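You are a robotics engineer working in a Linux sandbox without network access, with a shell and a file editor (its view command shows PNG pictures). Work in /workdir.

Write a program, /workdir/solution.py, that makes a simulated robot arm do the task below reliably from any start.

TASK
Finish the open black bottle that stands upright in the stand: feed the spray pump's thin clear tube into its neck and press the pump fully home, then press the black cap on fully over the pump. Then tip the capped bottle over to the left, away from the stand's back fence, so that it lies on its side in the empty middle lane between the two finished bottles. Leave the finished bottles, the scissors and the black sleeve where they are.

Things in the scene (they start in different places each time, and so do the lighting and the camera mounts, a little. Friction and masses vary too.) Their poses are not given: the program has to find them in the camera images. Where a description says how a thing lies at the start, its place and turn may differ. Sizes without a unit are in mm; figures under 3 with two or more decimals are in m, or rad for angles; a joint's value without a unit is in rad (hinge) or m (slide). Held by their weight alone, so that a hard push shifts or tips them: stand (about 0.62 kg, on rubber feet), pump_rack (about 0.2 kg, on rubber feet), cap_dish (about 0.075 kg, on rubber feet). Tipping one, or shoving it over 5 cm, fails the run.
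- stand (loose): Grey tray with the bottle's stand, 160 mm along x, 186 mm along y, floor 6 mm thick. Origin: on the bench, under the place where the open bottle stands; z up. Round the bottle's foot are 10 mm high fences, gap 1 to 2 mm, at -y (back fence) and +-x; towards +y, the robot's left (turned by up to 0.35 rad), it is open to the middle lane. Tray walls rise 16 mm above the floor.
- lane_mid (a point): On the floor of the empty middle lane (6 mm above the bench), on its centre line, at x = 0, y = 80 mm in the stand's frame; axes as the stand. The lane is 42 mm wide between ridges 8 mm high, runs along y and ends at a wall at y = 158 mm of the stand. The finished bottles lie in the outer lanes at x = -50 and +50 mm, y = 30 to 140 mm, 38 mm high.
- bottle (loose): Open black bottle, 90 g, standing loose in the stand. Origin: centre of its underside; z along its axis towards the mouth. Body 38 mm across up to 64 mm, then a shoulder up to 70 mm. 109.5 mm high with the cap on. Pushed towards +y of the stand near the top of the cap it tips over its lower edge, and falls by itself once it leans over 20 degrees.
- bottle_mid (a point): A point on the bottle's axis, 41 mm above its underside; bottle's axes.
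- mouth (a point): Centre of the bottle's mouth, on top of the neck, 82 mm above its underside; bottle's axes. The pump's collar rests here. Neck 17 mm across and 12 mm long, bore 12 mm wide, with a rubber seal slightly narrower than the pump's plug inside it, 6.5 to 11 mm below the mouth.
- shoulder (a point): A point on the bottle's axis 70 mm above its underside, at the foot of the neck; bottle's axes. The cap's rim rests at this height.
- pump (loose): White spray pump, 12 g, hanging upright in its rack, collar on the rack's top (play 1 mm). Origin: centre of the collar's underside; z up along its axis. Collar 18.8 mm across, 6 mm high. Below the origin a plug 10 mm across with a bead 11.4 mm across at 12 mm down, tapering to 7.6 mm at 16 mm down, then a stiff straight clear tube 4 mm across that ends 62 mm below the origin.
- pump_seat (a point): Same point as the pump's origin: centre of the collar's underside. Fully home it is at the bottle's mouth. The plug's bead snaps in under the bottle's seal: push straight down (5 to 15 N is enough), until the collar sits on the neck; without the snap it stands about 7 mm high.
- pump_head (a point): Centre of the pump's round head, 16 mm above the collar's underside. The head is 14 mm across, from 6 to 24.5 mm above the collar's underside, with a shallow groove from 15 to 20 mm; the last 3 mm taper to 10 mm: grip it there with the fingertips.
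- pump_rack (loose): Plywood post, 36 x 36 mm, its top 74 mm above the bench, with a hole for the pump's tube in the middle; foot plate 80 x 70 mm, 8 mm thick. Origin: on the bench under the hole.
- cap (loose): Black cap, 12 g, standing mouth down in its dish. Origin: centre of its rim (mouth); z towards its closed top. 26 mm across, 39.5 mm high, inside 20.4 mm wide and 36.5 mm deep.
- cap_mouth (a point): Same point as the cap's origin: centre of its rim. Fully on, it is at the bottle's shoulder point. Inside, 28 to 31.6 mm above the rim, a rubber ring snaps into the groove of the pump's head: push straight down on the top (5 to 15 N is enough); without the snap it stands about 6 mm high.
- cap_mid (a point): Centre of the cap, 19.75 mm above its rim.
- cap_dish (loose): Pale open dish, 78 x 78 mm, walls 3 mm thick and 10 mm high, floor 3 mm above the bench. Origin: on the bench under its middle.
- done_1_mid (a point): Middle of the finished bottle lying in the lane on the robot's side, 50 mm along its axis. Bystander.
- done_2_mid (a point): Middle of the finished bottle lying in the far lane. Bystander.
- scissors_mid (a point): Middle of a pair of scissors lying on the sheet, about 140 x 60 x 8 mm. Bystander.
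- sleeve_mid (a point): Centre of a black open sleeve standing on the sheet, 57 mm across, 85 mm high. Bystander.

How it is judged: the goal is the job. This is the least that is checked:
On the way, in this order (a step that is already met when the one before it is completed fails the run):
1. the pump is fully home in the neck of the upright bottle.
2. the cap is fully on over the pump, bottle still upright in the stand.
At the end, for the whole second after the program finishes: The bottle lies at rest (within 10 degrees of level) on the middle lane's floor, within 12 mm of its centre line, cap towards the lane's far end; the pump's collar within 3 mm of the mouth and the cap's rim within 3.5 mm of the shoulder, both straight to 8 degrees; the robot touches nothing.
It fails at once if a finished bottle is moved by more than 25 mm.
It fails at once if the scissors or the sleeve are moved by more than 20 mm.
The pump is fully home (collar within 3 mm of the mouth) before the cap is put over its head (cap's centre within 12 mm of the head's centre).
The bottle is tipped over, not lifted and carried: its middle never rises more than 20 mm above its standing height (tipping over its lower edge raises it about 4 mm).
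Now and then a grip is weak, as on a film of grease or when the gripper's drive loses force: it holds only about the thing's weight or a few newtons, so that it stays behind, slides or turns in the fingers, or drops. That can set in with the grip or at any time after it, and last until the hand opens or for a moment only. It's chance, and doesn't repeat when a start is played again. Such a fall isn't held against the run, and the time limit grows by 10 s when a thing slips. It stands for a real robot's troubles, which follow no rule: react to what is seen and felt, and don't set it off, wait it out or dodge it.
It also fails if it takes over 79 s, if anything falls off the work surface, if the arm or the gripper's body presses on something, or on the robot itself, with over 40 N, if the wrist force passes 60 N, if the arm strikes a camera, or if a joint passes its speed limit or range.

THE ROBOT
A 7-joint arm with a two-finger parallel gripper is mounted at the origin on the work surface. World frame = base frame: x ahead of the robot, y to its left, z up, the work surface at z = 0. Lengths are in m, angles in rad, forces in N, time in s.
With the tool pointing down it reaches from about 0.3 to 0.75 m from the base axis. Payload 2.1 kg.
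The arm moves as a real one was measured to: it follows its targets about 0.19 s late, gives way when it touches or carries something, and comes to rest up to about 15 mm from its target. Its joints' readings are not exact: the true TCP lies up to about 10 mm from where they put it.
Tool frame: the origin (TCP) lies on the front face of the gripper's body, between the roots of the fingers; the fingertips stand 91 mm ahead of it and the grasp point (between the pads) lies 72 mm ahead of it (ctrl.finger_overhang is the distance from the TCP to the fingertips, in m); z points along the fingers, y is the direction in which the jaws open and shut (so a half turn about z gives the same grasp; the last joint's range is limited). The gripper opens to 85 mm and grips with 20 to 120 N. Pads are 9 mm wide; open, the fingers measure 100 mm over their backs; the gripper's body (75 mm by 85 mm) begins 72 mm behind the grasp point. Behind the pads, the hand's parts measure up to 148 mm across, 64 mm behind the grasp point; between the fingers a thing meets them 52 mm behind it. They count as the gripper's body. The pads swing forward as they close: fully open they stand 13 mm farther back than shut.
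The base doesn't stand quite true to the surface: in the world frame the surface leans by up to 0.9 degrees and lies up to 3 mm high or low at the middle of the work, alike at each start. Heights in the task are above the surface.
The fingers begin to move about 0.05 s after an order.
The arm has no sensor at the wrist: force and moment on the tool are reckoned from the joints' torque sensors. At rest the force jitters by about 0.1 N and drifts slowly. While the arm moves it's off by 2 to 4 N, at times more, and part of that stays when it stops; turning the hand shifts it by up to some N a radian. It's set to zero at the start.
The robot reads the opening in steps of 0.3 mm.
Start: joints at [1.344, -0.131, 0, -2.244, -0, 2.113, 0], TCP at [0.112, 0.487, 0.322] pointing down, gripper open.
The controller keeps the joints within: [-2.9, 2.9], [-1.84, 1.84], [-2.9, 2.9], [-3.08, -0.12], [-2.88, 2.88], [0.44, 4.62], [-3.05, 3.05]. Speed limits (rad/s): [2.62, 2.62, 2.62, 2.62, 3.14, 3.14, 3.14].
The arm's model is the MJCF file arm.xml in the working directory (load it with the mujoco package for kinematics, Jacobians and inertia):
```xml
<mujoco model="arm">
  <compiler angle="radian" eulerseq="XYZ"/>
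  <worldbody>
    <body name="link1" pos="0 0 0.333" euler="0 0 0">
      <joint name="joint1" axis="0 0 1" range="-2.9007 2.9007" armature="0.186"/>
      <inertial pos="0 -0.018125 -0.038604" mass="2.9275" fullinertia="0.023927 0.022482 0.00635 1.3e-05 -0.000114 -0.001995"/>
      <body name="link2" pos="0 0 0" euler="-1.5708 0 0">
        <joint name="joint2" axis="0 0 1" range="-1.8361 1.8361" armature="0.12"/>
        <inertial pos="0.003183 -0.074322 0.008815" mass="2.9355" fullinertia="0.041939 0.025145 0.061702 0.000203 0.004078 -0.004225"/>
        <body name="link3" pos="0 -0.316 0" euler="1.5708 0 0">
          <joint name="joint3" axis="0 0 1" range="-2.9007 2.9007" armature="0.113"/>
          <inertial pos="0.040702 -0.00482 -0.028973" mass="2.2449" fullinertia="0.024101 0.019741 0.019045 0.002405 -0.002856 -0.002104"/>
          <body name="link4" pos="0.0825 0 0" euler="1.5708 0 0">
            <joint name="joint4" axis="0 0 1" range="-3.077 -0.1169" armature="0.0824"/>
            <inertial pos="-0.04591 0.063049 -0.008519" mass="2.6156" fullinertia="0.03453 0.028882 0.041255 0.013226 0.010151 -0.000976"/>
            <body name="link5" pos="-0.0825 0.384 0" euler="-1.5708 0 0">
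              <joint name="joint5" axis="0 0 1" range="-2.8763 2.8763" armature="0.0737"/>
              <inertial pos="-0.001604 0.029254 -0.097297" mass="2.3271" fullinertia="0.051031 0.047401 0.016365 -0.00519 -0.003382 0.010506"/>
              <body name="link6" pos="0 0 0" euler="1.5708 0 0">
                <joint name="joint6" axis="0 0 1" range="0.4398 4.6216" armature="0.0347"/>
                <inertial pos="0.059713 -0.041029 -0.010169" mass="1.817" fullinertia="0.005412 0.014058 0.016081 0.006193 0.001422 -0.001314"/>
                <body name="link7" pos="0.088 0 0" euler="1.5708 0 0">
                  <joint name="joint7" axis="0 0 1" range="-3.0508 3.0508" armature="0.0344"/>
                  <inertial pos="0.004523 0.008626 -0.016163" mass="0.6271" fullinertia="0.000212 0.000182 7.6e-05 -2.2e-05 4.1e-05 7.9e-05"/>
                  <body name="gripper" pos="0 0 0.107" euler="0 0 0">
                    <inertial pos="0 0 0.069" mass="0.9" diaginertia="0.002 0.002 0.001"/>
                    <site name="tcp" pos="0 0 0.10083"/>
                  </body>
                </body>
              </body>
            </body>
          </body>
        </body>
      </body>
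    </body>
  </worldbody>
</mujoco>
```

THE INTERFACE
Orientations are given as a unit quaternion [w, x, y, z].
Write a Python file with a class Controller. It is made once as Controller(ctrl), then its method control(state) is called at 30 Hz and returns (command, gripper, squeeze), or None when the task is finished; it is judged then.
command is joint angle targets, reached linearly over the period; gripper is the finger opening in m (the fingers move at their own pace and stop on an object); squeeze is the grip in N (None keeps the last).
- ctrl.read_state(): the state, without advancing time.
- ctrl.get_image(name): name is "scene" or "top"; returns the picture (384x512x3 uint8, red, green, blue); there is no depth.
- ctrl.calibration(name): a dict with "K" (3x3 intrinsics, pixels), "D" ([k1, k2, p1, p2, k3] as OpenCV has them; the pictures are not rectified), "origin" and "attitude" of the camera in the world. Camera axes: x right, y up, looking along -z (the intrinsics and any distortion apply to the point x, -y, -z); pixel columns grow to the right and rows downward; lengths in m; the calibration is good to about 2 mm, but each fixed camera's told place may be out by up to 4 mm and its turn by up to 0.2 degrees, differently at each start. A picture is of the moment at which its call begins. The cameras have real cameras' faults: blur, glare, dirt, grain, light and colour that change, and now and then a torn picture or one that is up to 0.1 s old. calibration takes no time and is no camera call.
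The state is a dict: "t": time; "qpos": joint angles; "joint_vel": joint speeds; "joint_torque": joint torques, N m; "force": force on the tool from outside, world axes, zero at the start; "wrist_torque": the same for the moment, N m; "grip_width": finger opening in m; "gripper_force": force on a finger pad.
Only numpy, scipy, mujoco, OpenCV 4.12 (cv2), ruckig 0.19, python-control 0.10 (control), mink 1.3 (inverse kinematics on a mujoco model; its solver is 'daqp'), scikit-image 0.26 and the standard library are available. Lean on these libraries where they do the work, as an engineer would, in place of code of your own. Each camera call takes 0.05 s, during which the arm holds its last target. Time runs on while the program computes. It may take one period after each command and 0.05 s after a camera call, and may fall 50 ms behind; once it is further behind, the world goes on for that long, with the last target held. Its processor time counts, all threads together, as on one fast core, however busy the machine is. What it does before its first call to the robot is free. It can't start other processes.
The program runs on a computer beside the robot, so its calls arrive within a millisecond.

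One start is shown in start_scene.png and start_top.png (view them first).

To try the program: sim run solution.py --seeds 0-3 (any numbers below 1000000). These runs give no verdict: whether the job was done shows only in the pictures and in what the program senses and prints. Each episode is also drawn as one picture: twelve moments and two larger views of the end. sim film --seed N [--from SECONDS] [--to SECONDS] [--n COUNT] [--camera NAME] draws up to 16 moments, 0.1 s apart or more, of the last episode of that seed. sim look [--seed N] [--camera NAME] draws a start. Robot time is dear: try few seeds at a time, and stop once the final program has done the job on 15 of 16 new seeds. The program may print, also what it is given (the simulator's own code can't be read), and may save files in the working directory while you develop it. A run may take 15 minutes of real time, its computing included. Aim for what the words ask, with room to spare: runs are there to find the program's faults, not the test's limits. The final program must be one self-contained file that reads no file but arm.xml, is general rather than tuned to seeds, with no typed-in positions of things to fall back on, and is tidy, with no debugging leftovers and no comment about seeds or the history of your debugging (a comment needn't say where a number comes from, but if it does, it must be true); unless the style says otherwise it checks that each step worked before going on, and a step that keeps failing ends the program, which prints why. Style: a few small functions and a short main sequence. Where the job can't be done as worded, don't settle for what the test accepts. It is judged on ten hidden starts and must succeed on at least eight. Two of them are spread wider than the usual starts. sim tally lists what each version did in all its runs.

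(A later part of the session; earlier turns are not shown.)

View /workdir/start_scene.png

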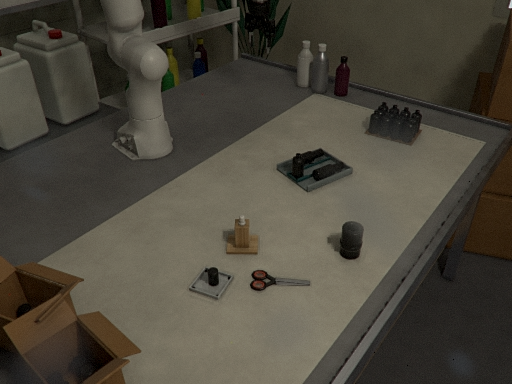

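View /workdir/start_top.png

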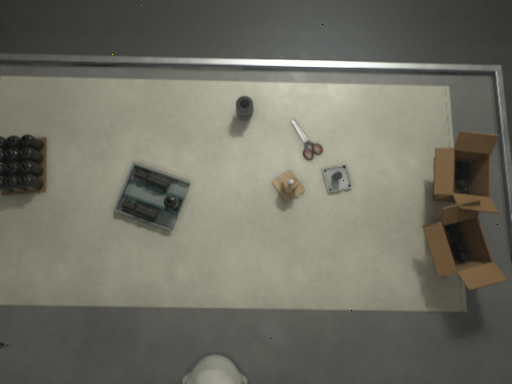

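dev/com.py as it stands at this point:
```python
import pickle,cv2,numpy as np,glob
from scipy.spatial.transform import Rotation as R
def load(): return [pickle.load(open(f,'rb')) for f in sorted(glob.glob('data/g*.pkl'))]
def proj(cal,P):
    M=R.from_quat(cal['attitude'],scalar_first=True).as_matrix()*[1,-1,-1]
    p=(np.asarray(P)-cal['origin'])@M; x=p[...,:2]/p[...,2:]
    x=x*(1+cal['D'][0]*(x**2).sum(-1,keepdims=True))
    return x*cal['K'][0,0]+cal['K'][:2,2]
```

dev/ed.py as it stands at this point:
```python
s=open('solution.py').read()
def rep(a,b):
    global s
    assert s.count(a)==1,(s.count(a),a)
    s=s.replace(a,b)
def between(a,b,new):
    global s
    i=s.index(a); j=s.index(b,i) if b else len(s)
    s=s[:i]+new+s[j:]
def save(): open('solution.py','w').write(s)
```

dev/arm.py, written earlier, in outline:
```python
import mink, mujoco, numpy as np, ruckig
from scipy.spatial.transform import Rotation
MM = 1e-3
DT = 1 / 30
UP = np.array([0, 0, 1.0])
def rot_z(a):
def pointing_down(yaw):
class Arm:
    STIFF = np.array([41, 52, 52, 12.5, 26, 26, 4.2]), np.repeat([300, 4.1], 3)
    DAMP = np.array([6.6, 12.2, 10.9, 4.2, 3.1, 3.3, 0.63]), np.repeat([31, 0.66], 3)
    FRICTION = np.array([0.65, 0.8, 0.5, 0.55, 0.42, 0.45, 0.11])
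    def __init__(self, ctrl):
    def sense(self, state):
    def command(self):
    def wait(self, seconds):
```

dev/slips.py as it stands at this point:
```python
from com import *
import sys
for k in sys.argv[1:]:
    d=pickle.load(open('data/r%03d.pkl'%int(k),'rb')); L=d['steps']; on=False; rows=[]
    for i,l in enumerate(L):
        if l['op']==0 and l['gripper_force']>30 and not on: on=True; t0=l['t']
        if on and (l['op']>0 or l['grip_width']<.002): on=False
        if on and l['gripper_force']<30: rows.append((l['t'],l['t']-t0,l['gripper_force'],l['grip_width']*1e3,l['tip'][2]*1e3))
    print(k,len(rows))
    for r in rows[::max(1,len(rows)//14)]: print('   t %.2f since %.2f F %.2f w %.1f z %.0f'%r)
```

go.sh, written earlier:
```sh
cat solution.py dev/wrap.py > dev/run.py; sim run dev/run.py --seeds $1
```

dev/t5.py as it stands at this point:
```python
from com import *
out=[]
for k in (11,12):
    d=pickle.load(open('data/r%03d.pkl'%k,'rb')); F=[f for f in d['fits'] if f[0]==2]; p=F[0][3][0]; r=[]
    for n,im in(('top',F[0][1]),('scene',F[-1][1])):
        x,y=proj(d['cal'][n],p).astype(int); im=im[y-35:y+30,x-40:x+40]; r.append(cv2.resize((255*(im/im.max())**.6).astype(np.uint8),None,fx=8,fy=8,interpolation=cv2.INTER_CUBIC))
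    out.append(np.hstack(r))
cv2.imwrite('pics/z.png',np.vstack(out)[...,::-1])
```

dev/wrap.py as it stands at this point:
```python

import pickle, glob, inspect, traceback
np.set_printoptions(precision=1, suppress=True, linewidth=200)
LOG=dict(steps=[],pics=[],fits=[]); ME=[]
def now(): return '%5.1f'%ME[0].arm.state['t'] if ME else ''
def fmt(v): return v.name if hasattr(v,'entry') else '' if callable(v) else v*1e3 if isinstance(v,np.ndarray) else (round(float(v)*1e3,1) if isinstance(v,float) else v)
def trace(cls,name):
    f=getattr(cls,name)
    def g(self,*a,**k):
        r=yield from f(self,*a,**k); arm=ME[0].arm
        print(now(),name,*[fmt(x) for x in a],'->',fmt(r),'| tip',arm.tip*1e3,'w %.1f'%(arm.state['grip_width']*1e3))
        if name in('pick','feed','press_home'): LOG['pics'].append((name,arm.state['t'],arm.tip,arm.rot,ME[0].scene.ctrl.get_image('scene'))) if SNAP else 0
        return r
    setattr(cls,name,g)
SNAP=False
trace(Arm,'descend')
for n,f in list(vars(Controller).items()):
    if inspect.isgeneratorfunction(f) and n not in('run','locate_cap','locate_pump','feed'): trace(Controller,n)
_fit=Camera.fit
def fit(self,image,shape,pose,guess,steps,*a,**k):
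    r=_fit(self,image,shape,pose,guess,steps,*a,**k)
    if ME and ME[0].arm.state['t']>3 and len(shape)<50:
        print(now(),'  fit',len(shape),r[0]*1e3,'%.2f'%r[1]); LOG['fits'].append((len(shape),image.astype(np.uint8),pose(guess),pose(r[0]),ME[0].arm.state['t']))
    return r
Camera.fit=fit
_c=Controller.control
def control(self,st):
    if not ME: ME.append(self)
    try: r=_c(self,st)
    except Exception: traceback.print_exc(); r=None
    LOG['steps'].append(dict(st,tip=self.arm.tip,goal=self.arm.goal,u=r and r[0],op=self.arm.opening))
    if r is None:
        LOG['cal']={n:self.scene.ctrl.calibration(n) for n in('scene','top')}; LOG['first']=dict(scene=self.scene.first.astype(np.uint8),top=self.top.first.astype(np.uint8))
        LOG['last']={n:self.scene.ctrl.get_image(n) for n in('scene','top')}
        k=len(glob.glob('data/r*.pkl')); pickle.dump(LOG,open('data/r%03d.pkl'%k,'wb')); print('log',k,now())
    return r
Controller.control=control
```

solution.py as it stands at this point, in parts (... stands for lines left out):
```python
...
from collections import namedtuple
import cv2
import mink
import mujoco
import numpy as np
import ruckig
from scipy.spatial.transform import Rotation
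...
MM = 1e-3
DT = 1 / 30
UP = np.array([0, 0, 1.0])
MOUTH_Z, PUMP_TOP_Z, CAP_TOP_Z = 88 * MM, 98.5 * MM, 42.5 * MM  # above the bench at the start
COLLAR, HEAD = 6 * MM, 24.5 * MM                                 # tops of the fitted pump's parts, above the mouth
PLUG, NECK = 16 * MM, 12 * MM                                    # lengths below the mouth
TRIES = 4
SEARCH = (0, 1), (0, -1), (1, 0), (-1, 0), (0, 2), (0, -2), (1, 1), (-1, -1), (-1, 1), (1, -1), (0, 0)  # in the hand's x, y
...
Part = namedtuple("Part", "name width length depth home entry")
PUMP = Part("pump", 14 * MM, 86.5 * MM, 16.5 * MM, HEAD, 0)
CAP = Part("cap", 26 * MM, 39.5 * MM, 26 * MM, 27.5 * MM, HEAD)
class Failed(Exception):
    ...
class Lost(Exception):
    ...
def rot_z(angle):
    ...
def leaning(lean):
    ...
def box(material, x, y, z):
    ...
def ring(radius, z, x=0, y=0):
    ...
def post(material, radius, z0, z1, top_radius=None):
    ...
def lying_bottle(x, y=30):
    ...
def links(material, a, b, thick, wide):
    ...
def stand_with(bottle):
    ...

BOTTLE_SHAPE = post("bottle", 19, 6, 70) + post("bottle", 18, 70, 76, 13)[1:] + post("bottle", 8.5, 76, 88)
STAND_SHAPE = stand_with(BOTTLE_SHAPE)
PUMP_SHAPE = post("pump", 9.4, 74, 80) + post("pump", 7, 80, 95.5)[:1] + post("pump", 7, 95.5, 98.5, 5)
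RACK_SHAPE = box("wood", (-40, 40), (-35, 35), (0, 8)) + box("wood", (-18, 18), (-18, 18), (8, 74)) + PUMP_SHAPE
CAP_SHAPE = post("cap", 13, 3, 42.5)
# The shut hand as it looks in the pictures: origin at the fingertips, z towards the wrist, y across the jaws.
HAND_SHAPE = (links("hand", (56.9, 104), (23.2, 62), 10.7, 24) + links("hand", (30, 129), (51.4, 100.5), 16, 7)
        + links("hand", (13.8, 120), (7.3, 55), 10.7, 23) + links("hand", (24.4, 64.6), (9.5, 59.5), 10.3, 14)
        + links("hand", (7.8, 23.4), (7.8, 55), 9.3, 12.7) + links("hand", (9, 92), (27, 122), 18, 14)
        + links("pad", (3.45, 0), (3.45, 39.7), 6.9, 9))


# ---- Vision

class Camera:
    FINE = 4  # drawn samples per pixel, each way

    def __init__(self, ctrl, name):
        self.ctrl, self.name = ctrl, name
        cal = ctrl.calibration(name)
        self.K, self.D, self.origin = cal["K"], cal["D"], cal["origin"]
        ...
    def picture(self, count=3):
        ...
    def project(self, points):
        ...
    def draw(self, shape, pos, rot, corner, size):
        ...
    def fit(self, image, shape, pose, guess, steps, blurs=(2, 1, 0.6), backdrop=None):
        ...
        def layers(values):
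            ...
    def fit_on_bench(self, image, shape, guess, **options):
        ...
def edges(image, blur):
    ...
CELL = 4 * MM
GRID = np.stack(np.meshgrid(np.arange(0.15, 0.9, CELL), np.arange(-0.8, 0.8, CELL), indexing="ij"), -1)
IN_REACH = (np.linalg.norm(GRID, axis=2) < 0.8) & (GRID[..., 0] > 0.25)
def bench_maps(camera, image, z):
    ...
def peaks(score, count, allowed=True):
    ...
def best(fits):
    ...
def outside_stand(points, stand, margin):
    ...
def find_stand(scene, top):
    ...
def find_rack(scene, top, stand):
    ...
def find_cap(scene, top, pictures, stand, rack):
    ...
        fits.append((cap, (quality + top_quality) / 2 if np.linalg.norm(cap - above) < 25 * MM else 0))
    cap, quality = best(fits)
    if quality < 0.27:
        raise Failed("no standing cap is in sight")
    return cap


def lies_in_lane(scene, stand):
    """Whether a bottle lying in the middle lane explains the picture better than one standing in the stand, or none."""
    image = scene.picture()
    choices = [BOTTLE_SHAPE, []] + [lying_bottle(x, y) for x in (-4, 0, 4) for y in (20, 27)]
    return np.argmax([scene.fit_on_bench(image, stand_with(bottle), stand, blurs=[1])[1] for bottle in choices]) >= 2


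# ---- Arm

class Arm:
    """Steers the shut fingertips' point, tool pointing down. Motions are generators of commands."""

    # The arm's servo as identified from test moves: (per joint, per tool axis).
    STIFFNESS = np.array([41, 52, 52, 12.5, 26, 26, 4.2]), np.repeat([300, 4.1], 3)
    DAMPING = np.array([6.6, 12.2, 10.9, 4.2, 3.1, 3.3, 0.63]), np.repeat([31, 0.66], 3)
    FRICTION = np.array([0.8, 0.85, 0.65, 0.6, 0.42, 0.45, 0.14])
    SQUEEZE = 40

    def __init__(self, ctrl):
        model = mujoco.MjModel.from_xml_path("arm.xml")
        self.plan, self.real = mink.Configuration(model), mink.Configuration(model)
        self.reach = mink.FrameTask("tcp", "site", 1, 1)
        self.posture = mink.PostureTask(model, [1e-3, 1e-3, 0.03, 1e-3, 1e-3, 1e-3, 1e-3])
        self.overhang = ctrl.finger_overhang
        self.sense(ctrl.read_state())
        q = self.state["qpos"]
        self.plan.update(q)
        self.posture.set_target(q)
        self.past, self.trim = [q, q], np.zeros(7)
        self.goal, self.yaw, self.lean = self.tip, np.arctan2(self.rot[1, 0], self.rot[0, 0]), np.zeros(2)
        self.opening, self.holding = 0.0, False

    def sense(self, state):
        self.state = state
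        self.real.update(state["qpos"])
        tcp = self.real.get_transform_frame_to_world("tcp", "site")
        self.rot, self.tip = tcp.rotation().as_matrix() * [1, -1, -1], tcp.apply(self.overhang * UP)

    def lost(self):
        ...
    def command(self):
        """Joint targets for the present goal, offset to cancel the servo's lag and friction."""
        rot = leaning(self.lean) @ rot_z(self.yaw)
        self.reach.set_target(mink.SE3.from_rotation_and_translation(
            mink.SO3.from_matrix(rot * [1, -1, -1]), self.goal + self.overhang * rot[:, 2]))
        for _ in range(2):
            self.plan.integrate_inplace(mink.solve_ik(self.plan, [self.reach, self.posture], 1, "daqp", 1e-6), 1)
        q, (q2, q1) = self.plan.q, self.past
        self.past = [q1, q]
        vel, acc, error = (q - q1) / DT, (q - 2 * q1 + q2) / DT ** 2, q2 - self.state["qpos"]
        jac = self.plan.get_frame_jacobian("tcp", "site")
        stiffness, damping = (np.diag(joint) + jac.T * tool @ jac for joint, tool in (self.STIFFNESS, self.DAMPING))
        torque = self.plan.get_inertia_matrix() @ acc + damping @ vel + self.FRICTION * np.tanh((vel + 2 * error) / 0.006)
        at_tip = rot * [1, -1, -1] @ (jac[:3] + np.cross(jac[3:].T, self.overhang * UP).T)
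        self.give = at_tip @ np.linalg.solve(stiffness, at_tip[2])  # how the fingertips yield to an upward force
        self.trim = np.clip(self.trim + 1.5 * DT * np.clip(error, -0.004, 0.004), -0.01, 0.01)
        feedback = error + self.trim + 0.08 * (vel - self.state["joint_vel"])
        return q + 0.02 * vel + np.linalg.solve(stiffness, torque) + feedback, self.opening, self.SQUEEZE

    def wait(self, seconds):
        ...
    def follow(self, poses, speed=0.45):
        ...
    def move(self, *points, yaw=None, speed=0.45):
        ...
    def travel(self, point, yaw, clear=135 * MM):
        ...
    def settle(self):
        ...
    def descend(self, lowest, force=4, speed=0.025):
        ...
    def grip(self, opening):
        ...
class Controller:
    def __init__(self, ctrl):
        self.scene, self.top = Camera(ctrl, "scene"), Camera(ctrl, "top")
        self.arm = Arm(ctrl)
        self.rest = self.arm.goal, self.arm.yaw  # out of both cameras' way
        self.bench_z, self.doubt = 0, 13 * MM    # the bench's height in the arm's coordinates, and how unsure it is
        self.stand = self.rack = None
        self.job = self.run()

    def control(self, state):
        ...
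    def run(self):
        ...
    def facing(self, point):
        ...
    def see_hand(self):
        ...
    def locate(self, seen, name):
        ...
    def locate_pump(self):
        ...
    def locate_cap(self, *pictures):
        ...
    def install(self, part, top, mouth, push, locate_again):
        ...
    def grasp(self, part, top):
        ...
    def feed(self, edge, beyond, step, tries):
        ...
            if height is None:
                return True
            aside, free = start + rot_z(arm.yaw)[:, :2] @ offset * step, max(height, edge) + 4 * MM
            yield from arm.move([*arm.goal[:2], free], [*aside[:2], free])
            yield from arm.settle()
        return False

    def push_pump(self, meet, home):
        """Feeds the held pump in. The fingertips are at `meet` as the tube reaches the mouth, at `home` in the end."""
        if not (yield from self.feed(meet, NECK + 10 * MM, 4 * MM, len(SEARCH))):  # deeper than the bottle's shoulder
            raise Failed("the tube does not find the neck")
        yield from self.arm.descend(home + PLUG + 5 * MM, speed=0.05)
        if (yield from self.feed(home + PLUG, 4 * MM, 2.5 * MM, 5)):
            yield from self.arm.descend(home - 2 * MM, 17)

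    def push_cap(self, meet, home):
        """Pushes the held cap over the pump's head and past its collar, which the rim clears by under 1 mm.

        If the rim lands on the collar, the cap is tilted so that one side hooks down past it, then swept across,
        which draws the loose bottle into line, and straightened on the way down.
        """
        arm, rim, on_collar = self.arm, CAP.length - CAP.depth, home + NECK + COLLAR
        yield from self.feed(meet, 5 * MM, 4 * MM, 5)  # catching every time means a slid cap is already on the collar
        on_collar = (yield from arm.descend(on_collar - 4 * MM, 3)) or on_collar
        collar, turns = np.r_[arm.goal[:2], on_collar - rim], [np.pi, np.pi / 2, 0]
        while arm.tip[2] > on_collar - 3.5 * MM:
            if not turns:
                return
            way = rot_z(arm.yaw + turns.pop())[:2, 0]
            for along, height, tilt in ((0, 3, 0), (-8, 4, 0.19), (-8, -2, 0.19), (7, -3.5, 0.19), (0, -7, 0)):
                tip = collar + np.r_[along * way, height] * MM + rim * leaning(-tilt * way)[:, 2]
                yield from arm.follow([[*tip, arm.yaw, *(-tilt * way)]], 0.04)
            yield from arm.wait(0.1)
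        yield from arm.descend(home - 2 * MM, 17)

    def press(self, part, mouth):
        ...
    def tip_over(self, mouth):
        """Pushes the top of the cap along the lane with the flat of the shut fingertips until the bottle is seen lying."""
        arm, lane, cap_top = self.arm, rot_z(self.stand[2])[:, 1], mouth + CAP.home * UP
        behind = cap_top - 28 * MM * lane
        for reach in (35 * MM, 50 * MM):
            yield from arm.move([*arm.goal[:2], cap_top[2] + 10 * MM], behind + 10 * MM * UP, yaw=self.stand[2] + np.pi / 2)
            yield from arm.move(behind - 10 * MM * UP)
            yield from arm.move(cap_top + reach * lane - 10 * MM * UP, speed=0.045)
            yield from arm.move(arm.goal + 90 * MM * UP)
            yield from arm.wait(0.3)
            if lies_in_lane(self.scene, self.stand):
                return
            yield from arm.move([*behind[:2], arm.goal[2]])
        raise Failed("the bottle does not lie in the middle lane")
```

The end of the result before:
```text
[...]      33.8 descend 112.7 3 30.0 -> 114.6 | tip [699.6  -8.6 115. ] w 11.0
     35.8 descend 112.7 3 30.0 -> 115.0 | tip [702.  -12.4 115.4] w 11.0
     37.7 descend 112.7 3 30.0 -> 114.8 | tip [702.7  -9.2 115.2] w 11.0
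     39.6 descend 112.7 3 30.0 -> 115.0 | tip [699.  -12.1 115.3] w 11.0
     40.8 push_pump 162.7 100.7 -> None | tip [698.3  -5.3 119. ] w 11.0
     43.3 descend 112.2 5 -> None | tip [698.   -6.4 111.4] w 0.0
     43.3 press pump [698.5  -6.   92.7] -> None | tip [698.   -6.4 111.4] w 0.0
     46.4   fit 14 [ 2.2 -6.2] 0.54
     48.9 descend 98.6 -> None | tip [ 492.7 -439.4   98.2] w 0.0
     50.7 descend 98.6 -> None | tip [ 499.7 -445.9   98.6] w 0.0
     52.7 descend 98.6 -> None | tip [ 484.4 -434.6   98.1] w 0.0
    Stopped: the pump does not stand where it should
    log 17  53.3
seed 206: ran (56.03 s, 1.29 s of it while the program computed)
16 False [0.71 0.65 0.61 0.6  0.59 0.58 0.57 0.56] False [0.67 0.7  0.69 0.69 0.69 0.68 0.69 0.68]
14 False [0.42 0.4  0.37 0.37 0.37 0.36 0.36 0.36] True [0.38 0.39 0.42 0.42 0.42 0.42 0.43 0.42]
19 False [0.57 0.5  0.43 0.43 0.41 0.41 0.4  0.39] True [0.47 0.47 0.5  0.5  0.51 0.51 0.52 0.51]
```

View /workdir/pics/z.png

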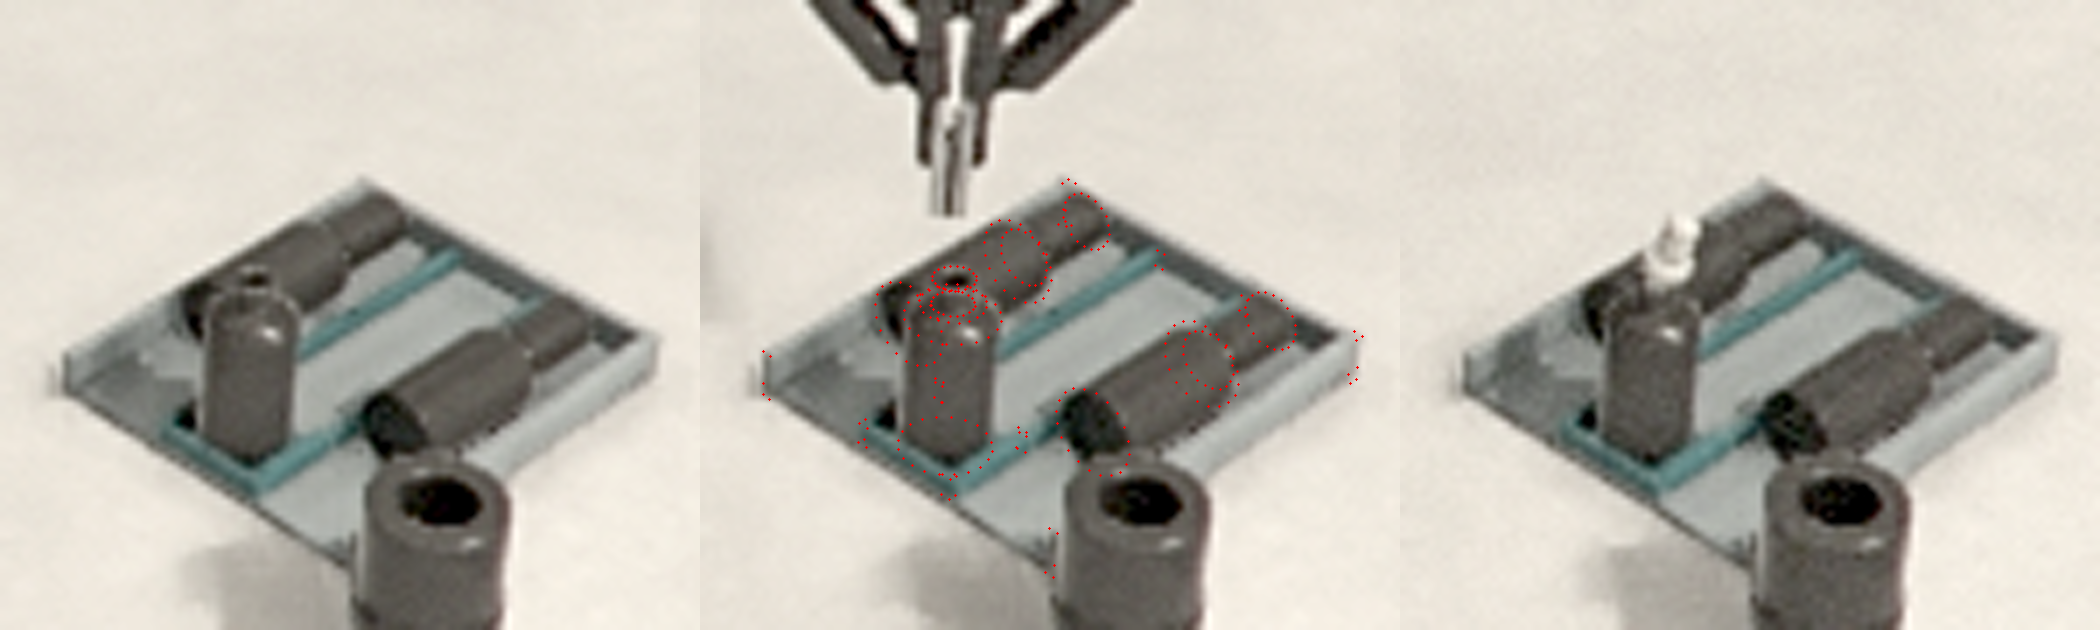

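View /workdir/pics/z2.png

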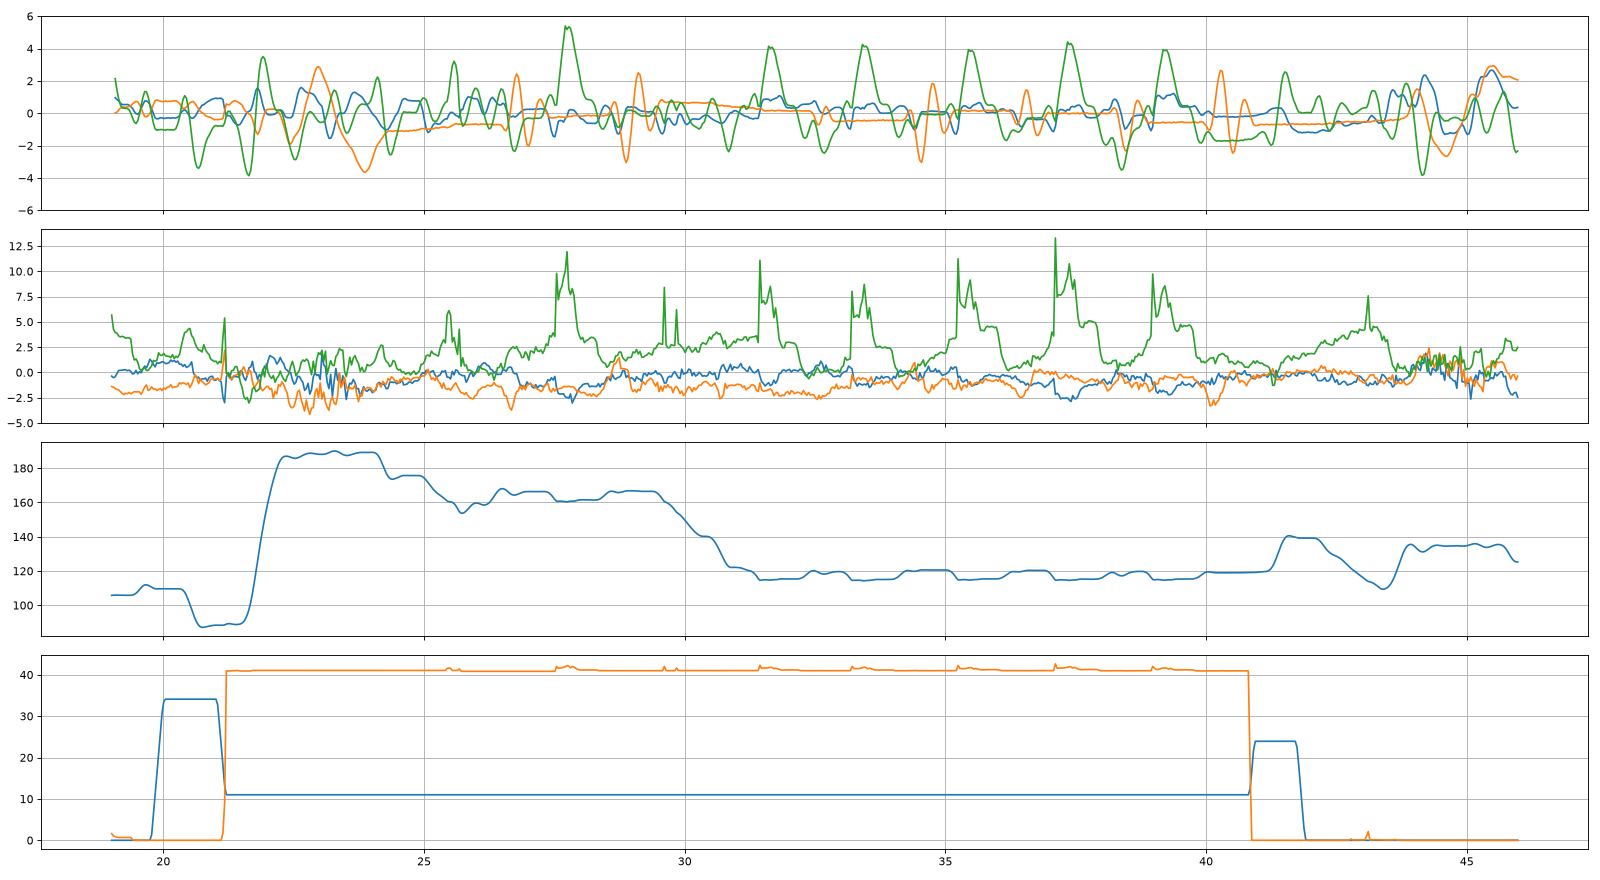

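```bash
cd /workdir; cat > dev/t8.py <<'E'
import sys; sys.path.insert(0,'.')
from com import *
import solution as S
from multiprocessing import Pool
np.set_printoptions(precision=1,suppress=True,linewidth=200)
class C:
    def __init__(s,d): s.d=d; s.k='first'
    def calibration(s,n): return s.d['cal'][n]
    def get_image(s,n): return s.d[s.k][n]
def job(k):
    d=pickle.load(open('data/r%03d.pkl'%k,'rb')); sc=S.Camera(C(d),'scene'); out=[]
    for n,im,(tip,rot),(p1,_),t in [f for f in d['fits'] if f[0]==14][:3]:
        ac=sc.axes[:,:2]; s0=(p1-tip)@ac; f=(sc.origin-tip)*[1,1,0]; f/=np.linalg.norm(f); side=np.cross([0,0,1],f)
        p,q=sc.fit(im.astype(np.float32),S.HAND_SHAPE,lambda p:(tip+ac@p[:2]+.06*p[2]*side,R.from_rotvec(f*p[2]).as_matrix()@rot),[*s0,0],np.array([.0015,.0015,.025]),blurs=(.6,.6),backdrop=sc.first)
        L=[l for l in d['steps'] if t<l['t']<t+3.2]; lag=[l['tip'][2]-l['goal'][2] for l in L]; l=L[int(np.argmax(lag))]
        q0=[l for l in d['steps'] if l['t']<=t][-1]['qpos']
        out.append(dict(k=k,tip=tip,s=s0,roll=p[2],touch=l['tip'],qt=l['qpos'],q=q0,cal=d['cal']['scene'],seen=p1))
    return out
with Pool(4) as p: Rr=sum(p.map(job,range(1,21)),[])
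pickle.dump(Rr,open('data/hands.pkl','wb'))
for r in sorted(Rr,key=lambda r:r['tip'][1]): print(r['k'],r['tip']*1e3,r['s']*1e3,'roll %.0f'%(r['roll']*1e3),'%.1f'%(r['touch'][2]*1e3))
E
OMP_NUM_THREADS=1 python dev/t8.py
```

```text
8 [ 528.9 -447.9   67. ] [ 4.4 -2.3] roll 20 49.3
2 [ 428.9 -436.1   66. ] [ 5.9 -4.2] roll 24 50.2
17 [ 482. -427.  125.] [ 2.2 -6.2] roll 21 105.6
4 [ 574.4 -395.3   67.1] [ 2.6 -1.5] roll 14 48.9
18 [ 540.2 -394.1   70.8] [ 2.3 -1.2] roll 14 48.9
16 [ 594.7 -392.7   71.2] [2.5 0.7] roll 15 48.6
15 [ 489.9 -373.8  126.1] [ 4.9 -3.2] roll 17 105.3
20 [ 430.6 -368.8  127. ] [ 3.3 -4.9] roll 16 105.7
6 [ 436.9 -351.9  127.8] [6.6 2.1] roll 18 105.8
1 [ 461.1 -349.8  127.7] [ 0.8 -6.4] roll 14 105.4
9 [ 466.1 -323.2  126.2] [ 6.2 -3. ] roll 16 105.3
13 [ 591.1 -320.2  125.6] [ 2.7 -1.2] roll 15 104.4
16 [ 420.4 -299.4  126.2] [2.1 1.1] roll 14 105.6
12 [ 450.5 -298.5  126.3] [ 1.5 -2.8] roll 14 105.3
7 [ 497.2 -285.1   66. ] [ 1.3 -4.7] roll 7 49.1
10 [ 467.8 -274.   126.9] [-2.6 -2.5] roll 11 105.0
19 [ 497.2 -269.3   69.9] [ 0.1 -1.9] roll 11 48.8
11 [ 503.  -243.7   69.9] [3.  1.9] roll 9 48.6
18 [ 514.9 -241.   126.5] [ 0.4 -1.2] roll 5 104.7
14 [ 563.6 -226.7  125.4] [1.8 0.1] roll 8 104.3
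17 [ 661.4 -219.6   71.1] [-1.1 -6. ] roll 7 47.7
3 [ 485.1 -218.2   65.9] [-1.5 -2.5] roll 5 49.1
2 [ 547.7 -214.6  127.6] [ 1.8 -3.9] roll 10 104.4
5 [ 383.2 -207.5  128.6] [ 0.9 -5.3] roll 12 105.8
6 [ 495.2 -198.1   65.7] [3.4 2.7] roll 4 48.6
4 [ 610.8 -189.   128.3] [-0.4 -0.8] roll 1 103.9
12 [ 603.4 -173.8   70.5] [-1.2 -2.2] roll -0 47.9
10 [ 575.  -157.5   70.2] [-4.8 -2.4] roll -12 48.1
9 [ 507.6 -135.4   69.6] [ 2.6 -3.1] roll 5 48.5
5 [ 621.2 -127.6   66.6] [-1.3 -6.4] roll 2 47.8
15 [ 570.6 -125.7   70.2] [ 0.6 -2.9] roll 0 48.0
7 [ 541.1 -120.9  127.4] [-0.6 -4.1] roll -1 104.2
20 [ 536.3 -120.    69.8] [-1.3 -4. ] roll -8 48.2
1 [ 524.  -117.3   66. ] [-3.9 -7.1] roll 1 48.2
14 [ 578.7 -106.2   70.5] [-0.4  0.3] roll -4 48.0
3 [ 503.4 -101.8  127.2] [-3.  -1.9] roll -0 104.5
8 [631.6 -96.7 129.1] [-1.5 -2.3] roll 4 103.5
13 [619.7 -95.4  70.8] [-0.7 -1.2] roll -2 47.7
11 [577.1 -91.5 126. ] [0.7 3.1] roll -1 104.1
19 [490.8 -81.6 125.3] [-2.7 -0.9] roll 5 104.6
8 [428.4 -52.4 118.2] [-2.7 -2.2] roll 1 94.6
10 [430.8 -34.2 115.2] [-7.4 -1.9] roll -0 94.5
18 [471.3 -14.3 116.3] [-3.1 -1.1] roll -5 94.1
4 [454.7  -9.2 118. ] [-3.9 -0.2] roll -3 94.3
3 [567.9  -4.4 118.3] [-4.5 -1.6] roll -6 93.4
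2 [548.7  -1.5 119.4] [-1.6 -3.8] roll -1 93.5
17 [688.5   5.2 114.4] [-3.2 -5.5] roll -9 92.7
13 [625.2  17.1 114.5] [-1.9 -0.9] roll -3 93.1
19 [638.4  25.1 116. ] [-4.1 -0.7] roll -3 92.9
6 [578.5  28.3 117.5] [0.6 4.1] roll -7 93.4
14 [572.1  37.8 115. ] [-1.9  0.8] roll -1 93.4
16 [522.2  44.  116.1] [-4.5  3.8] roll -3 93.7
20 [435.5  44.4 115.7] [-3.2 -3.1] roll -5 94.5
9 [524.9  62.1 115.7] [ 0.2 -2.1] roll -5 93.7
5 [503.1  64.2 117.1] [-4.2 -5.2] roll -1 93.9
12 [518.7  72.1 115.4] [-4.6 -0.9] roll -2 93.7
7 [554.1  75.5 117.9] [-3.  -3.2] roll -11 93.5
11 [531.9 119.2 115.3] [-2.1  3.9] roll -7 93.7
15 [551.3 130.5 115.1] [-1.9 -1.8] roll -7 93.6
1 [510.  145.3 117.8] [-7.1 -5.8] roll -13 93.9
```

```bash
cd /workdir; cat > dev/calib.py <<'E'
from com import *
import mujoco
from scipy.optimize import least_squares
np.set_printoptions(precision=1,suppress=True,linewidth=200)
H=pickle.load(open('data/hands.pkl','rb')); ks=sorted({h['k'] for h in H})
m=mujoco.MjModel.from_xml_path('arm.xml'); d=mujoco.MjData(m)
def fk(q):
    d.qpos[:]=q; mujoco.mj_forward(m,d); z=d.site_xmat[0].reshape(3,3)[:,2].copy(); return d.site_xpos[0]+.0906*z,-z
for i,h in enumerate(H): h['top']=[.0425,.088,.0985][i%3]
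def res(x,split=False):
    dq=x[:7]*1e-3; A=[];B=[];Z=[]
    for h in H:
        c=x[13+6*ks.index(h['k']):][:6]*1e-3; o=h['cal']['origin']; M=R.from_quat(h['cal']['attitude'],scalar_first=True).as_matrix()*[1,-1,-1]
        t0,z0=fk(h['q']); t1,z1=fk(h['q']+dq); f=(o-t0)*[1,1,0]; f/=np.linalg.norm(f)
        true=t1+.06*z1; seen=o+R.from_rotvec(c[3:]).apply(true-o)+c[:3]
        A.append((proj(h['cal'],seen)-proj(h['cal'],h['seen']+.06*z0))*np.linalg.norm(t0-o)/484*1e3-[0,x[10]])
        r=np.cross(z0,z1)+c[3:]; v=(o-t0)/np.linalg.norm(o-t0)
        ax=lambda z:(lambda p:np.arctan2(p[0],-p[1]))(proj(h['cal'],t0+.06*z)-proj(h['cal'],t0))
        zt=R.from_rotvec(c[3:]).apply(z1); zm=R.from_rotvec(f*h['roll']).apply(z0)
        B.append((ax(zt)-ax(zm))*1e3*.84)
        p=fk(h['qt']+dq)[0]; Z.append((p[2]-h['top'])*1e3-x[7]-x[8]*(p[0]-.5)-x[9]*(p[1]+.15)-{.0425:x[11],.088:0,.0985:x[12]}[h['top']])
    if split: return np.array(A),np.array(B),np.array(Z)
    return np.r_[np.ravel(A)/.5,np.array(B)/4,np.array(Z)/.2,x[:7]/15,x[7]/3,x[8:10]/10,x[10]/1.5,x[11:13]/.3,x[13:]/np.tile([2.5,2.5,2.5,2,2,2],len(ks))]
x0=np.zeros(13+6*len(ks)); r=least_squares(res,x0,loss='soft_l1',diff_step=None)
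print('dq',r.x[:7],'table',r.x[7:10],'vbias',r.x[10],r.x[11:13]); print('sd',np.sqrt(np.diag(np.linalg.inv(r.jac.T@r.jac)))[:13])
A,B,Z=res(r.x,True); print(A.std(0),B.std(),B.mean(),'%.2f'%Z.std(),r.x[13:].reshape(-1,6).mean(0),r.x[13:].reshape(-1,6).std(0))
for h in H[::7]:
    t0,z0=fk(h['q']); t1,z1=fk(h['q']+r.x[:7]*1e-3); print(t0*1e3,(t1-t0)*1e3,(z1-z0)*1e3)
E
python dev/calib.py
```

```text
dq [-0.3  1.5  2.1 -7.6 19.9 -6.  -0. ] table [  1.9 -10.7  -1.1] vbias 2.000813107936996 [ 0.  -0.1]
sd [ 2.9  1.4  3.   1.7  1.8  2.4 15.   0.6  1.2  0.5  1.1  0.1  0.1]
[0.2 0.2] 3.098930564691854 0.06160315013689212 0.08 [-0.1 -0.1  0.4  0.2  0.2  0.2] [0.9 0.8 1.5 1.2 1.  1. ]
[ 524.  -117.3   66. ] [-5.6  4.6 -4.2] [ 11.9 -15.5  -0.2]
[567.9  -4.4 118.3] [-5.9  4.2 -4.5] [ 14.9 -14.9  -0.2]
[ 383.2 -207.5  128.6] [-3.8  5.9 -4.2] [  7.  -18.6  -0.2]
[ 528.9 -447.9   67. ] [-1.3  7.5 -4.8] [  0.6 -22.6  -0.2]
[430.8 -34.2 115.2] [-6.   3.6 -4.1] [ 14.  -13.6  -0.2]
[ 450.5 -298.5  126.3] [-2.8  6.7 -4.5] [  4.5 -20.3  -0.2]
[ 570.6 -125.7   70.2] [-5.3  5.  -4.4] [ 11.7 -16.7  -0.2]
[688.5   5.2 114.4] [-5.6  5.2 -4.9] [ 15.2 -17.6  -0.3]
[490.8 -81.6 125.3] [-5.4  4.7 -4.3] [ 12.6 -16.   -0.2]
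```

```bash
cd /workdir; python - <<'E'
import sys; sys.path.insert(0,'dev')
from ed import *
between("HAND_SHAPE = (","\n\n# ---- Vision",'''HAND_SHAPE = (links("hand", (56.9, 106.4), (23.2, 64.4), 10.7, 24) + links("hand", (30, 131.4), (51.4, 102.9), 16, 7)
              + links("hand", (13.8, 122.4), (7.3, 57.4), 10.7, 23) + links("hand", (24.4, 67), (9.5, 61.9), 10.3, 14)
              + links("hand", (7.8, 25.8), (7.8, 57.4), 9.3, 12.7) + links("hand", (9, 94.4), (27, 124.4), 18, 14)
              + links("pad", (3.45, 2.4), (3.45, 42.1), 6.9, 9))
''')
rep("    SQUEEZE = 40\n","""    # True joint angles less their readings, as calibrated from camera sightings of the hand and from touches.
    OFFSETS = np.array([0, 1.5, 2, -7.6, 20, -6, 0]) * 1e-3
    SQUEEZE = 40
""")
rep('        q = self.state["qpos"]\n        self.plan.update(q)','        q = self.real.q\n        self.plan.update(q)')
rep('self.real.update(state["qpos"])','self.real.update(state["qpos"] + self.OFFSETS)')
rep('q2 - self.state["qpos"]','q2 - self.real.q')
rep("return q + 0.02 * vel","return q - self.OFFSETS + 0.02 * vel")
rep("0, 13 * MM    #","0, 11 * MM    #")
between("SEARCH =","\n# width:",'''SEARCH = (0, 1), (0, -1), (1, 0), (-1, 0), (1, 1), (-1, -1), (-1, 1), (1, -1), (0, 2), (0, -2)  # in the hand's x, y
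''')
between("    def feed(","    def push_pump",'''    def feed(self, edge, beyond, step, search=SEARCH):
        """Lowers what is held `beyond` the level `edge`, trying round about while it catches. Returns whether it went."""
        arm, start = self.arm, self.arm.goal
        height = yield from arm.descend(edge - beyond, 3, 0.03)
        for offset in search:
            if height is None:
                break
            aside, free = start + rot_z(arm.yaw)[:, :2] @ offset * step, max(height, edge) + 4 * MM
            yield from arm.move([*arm.goal[:2], free], [*aside[:2], free])
            yield from arm.settle()
            height = yield from arm.descend(edge - beyond, 3, 0.03)
        return height is None

''')
rep("4 * MM, len(SEARCH))):","4 * MM)):")
rep("4 * MM, 2.5 * MM, 5))","4 * MM, 3 * MM, SEARCH[:8]))")
rep("yield from self.feed(meet, 5 * MM, 4 * MM, 5)  # catching every time means a slid cap is already on the collar",
    "yield from self.feed(meet, 5 * MM, 4 * MM, SEARCH[:4])  # if it always catches, it has slid and is on the collar")
between("def lies_in_lane","\n\n# ---- Arm",'''def lies_in_lane(cameras, stand):
    """Whether a bottle lying in the middle lane explains new pictures better than a standing one, or none."""
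    choices, scores = [BOTTLE_SHAPE, []] + [lying_bottle(x, 23) for x in (-4, 0, 4)], []
    for cam in cameras:
        image, pose = cam.picture(), cam.fit_on_bench(cam.first, STAND_SHAPE, stand, blurs=[3, 1.5])[0]
        scores.append([cam.fit_on_bench(image, stand_with(bottle), pose, blurs=[1.5])[1] for bottle in choices])
    return np.argmax(np.sum(scores, 0)) >= 2
''')
between("            yield from arm.move(arm.goal + 90","        raise Failed(\"the bottle does",'''            yield from arm.travel(*self.rest)
            if lies_in_lane((self.scene, self.top), self.stand):
                return
            yield from arm.travel(behind + 20 * MM * UP, self.stand[2] + np.pi / 2)
''')
between("        for reach in (35","        raise Failed(\"the bottle does",'''        yaw = self.stand[2] + np.pi / 2
        for reach in (35 * MM, 50 * MM):
            yield from arm.travel(behind - 10 * MM * UP, yaw, cap_top[2] + 15 * MM)
            yield from arm.move(cap_top + reach * lane - 10 * MM * UP, speed=0.045)
            yield from arm.travel(*self.rest)
            if lies_in_lane((self.scene, self.top), self.stand):
                return
''')
save()
E
cat >> dev/wrap.py <<'E'
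_p=Controller.push_pump
def push_pump(self,*a):
    LOG['pics'].append((self.scene.picture().astype(np.uint8),self.arm.tip,self.arm.rot)); return (yield from _p(self,*a))
Controller.push_pump=push_pump
E
sed -i 's/ and len(shape)<50:/:/' dev/wrap.py
cat > dev/sum.sh <<'E'
grep -v 'fit 14\|fit [56]\|grasp\|install\|locate\|drawn\|printed\| -> None\| 5 -> \| 17 -> \|descend [0-9.]* ->' data/out.txt | sed 's/| tip//' | cut -c1-120; grep 'fit 14' data/out.txt | awk '{printf "%s ",$NF}'; echo;  grep 'fit [56]' data/out.txt | awk '{printf "%s ",$NF; if(NR%12==0) print ""}'
E
(sh dev/go.sh 202; sh dev/go.sh 205; sh dev/go.sh 200-201) > data/out.txt; sh dev/sum.sh; python dev/slips.py 21 22 23 24
cat > dev/held.py <<'E'
from com import *
import sys
o=[]
for k in sys.argv[1:]:
    d=pickle.load(open('data/r%03d.pkl'%int(k),'rb')); im,tip,rot=d['pics'][0]; x,y=proj(d['cal']['scene'],tip).astype(int); im=im[y-25:y+45,x-25:x+25]
    o.append(cv2.resize((255*(im/im.max())**.7).astype(np.uint8),None,fx=10,fy=10,interpolation=cv2.INTER_CUBIC))
cv2.imwrite('pics/z.png',np.hstack(o)[...,::-1])
E
python dev/held.py 21 22 23 24
```

View /workdir/pics/z.png

```text
seed 202: ran (60.74 s, 1.94 s of it while the program computed)
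  peaks (forces smoothed over 0.04 s; joint_speed as a share of its limit): {'wrist_N': 21.06, 'joint_speed': 0.67}
     32.4 press pump [519.6  50.3  89.4] -> 0.1  [520.   50.2 114.1] w 0.0
     42.9 descend 104.9 3 -> 108.2  [520.  50. 108.] w 23.9
     51.3 press cap [519.6  50.3  89.4] -> 0.1  [519.6  50.4 117.2] w 0.0
    Done: the finished bottle lies in the middle lane.
    log 21  58.6
1 run
seed 205: ran (59.68 s, 1.57 s of it while the program computed)
  peaks (forces smoothed over 0.04 s; joint_speed as a share of its limit): {'wrist_N': 15.41, 'joint_speed': 0.65}
     32.7 press pump [693.4  -0.3  87.6] -> 0.2  [693.4  -0.5 112.4] w 0.0
     42.0 descend 103.1 3 -> 106.3  [693.6  -0.9 106.5] w 24.2
     50.1 press cap [693.4  -0.3  87.6] -> 0.2  [693.2  -0.2 115.4] w 0.0
    Done: the finished bottle lies in the middle lane.
    log 22  57.6
1 run
seed 200: ran (56.81 s, 1.11 s of it while the program computed)
  peaks (forces smoothed over 0.04 s; joint_speed as a share of its limit): {'wrist_N': 14.14, 'joint_speed': 0.6}
     30.8 press pump [624.7  17.5  88.3] -> 0.1  [624.9  17.8 113.1] w 0.0
     39.3 descend 103.8 3 -> 106.6  [624.9  17.5 106.9] w 23.9
     47.3 press cap [624.7  17.5  88.3] -> 0.1  [624.7  17.6 116. ] w 0.0
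    Done: the finished bottle lies in the middle lane.
    log 23  54.7
seed 201: ran (59.19 s, 1.56 s of it while the program computed)
  peaks (forces smoothed over 0.04 s; joint_speed as a share of its limit): {'wrist_N': 18.77, 'joint_speed': 0.67}
     32.2 press pump [551.7 126.8  89.1] -> 0.1  [551.9 127.  113.8] w 0.0
     41.5 descend 104.6 3 -> 107.3  [551.9 126.4 107.6] w 23.9
     49.8 press cap [551.7 126.8  89.1] -> 0.1  [551.6 127.1 116.8] w 0.0
    Done: the finished bottle lies in the middle lane.
    log 24  57.2
2 run
0.52 0.66 0.76 0.62 0.66 0.57 0.46 0.64 0.53 0.63 0.72 0.66 
0.76 0.74 0.75 0.74 0.77 0.77 0.71 0.69 0.68 0.68 0.71 0.73 
0.68 0.59 0.57 0.63 0.62 0.60 0.49 0.38 0.38 0.39 0.38 0.36 
0.50 0.48 0.48 0.54 0.54 0.53 0.64 0.57 0.56 0.56 0.57 0.55 
0.84 0.75 0.75 0.81 0.82 0.82 0.69 0.67 0.66 0.67 0.69 0.68 
21 0
22 0
23 0
24 0
```

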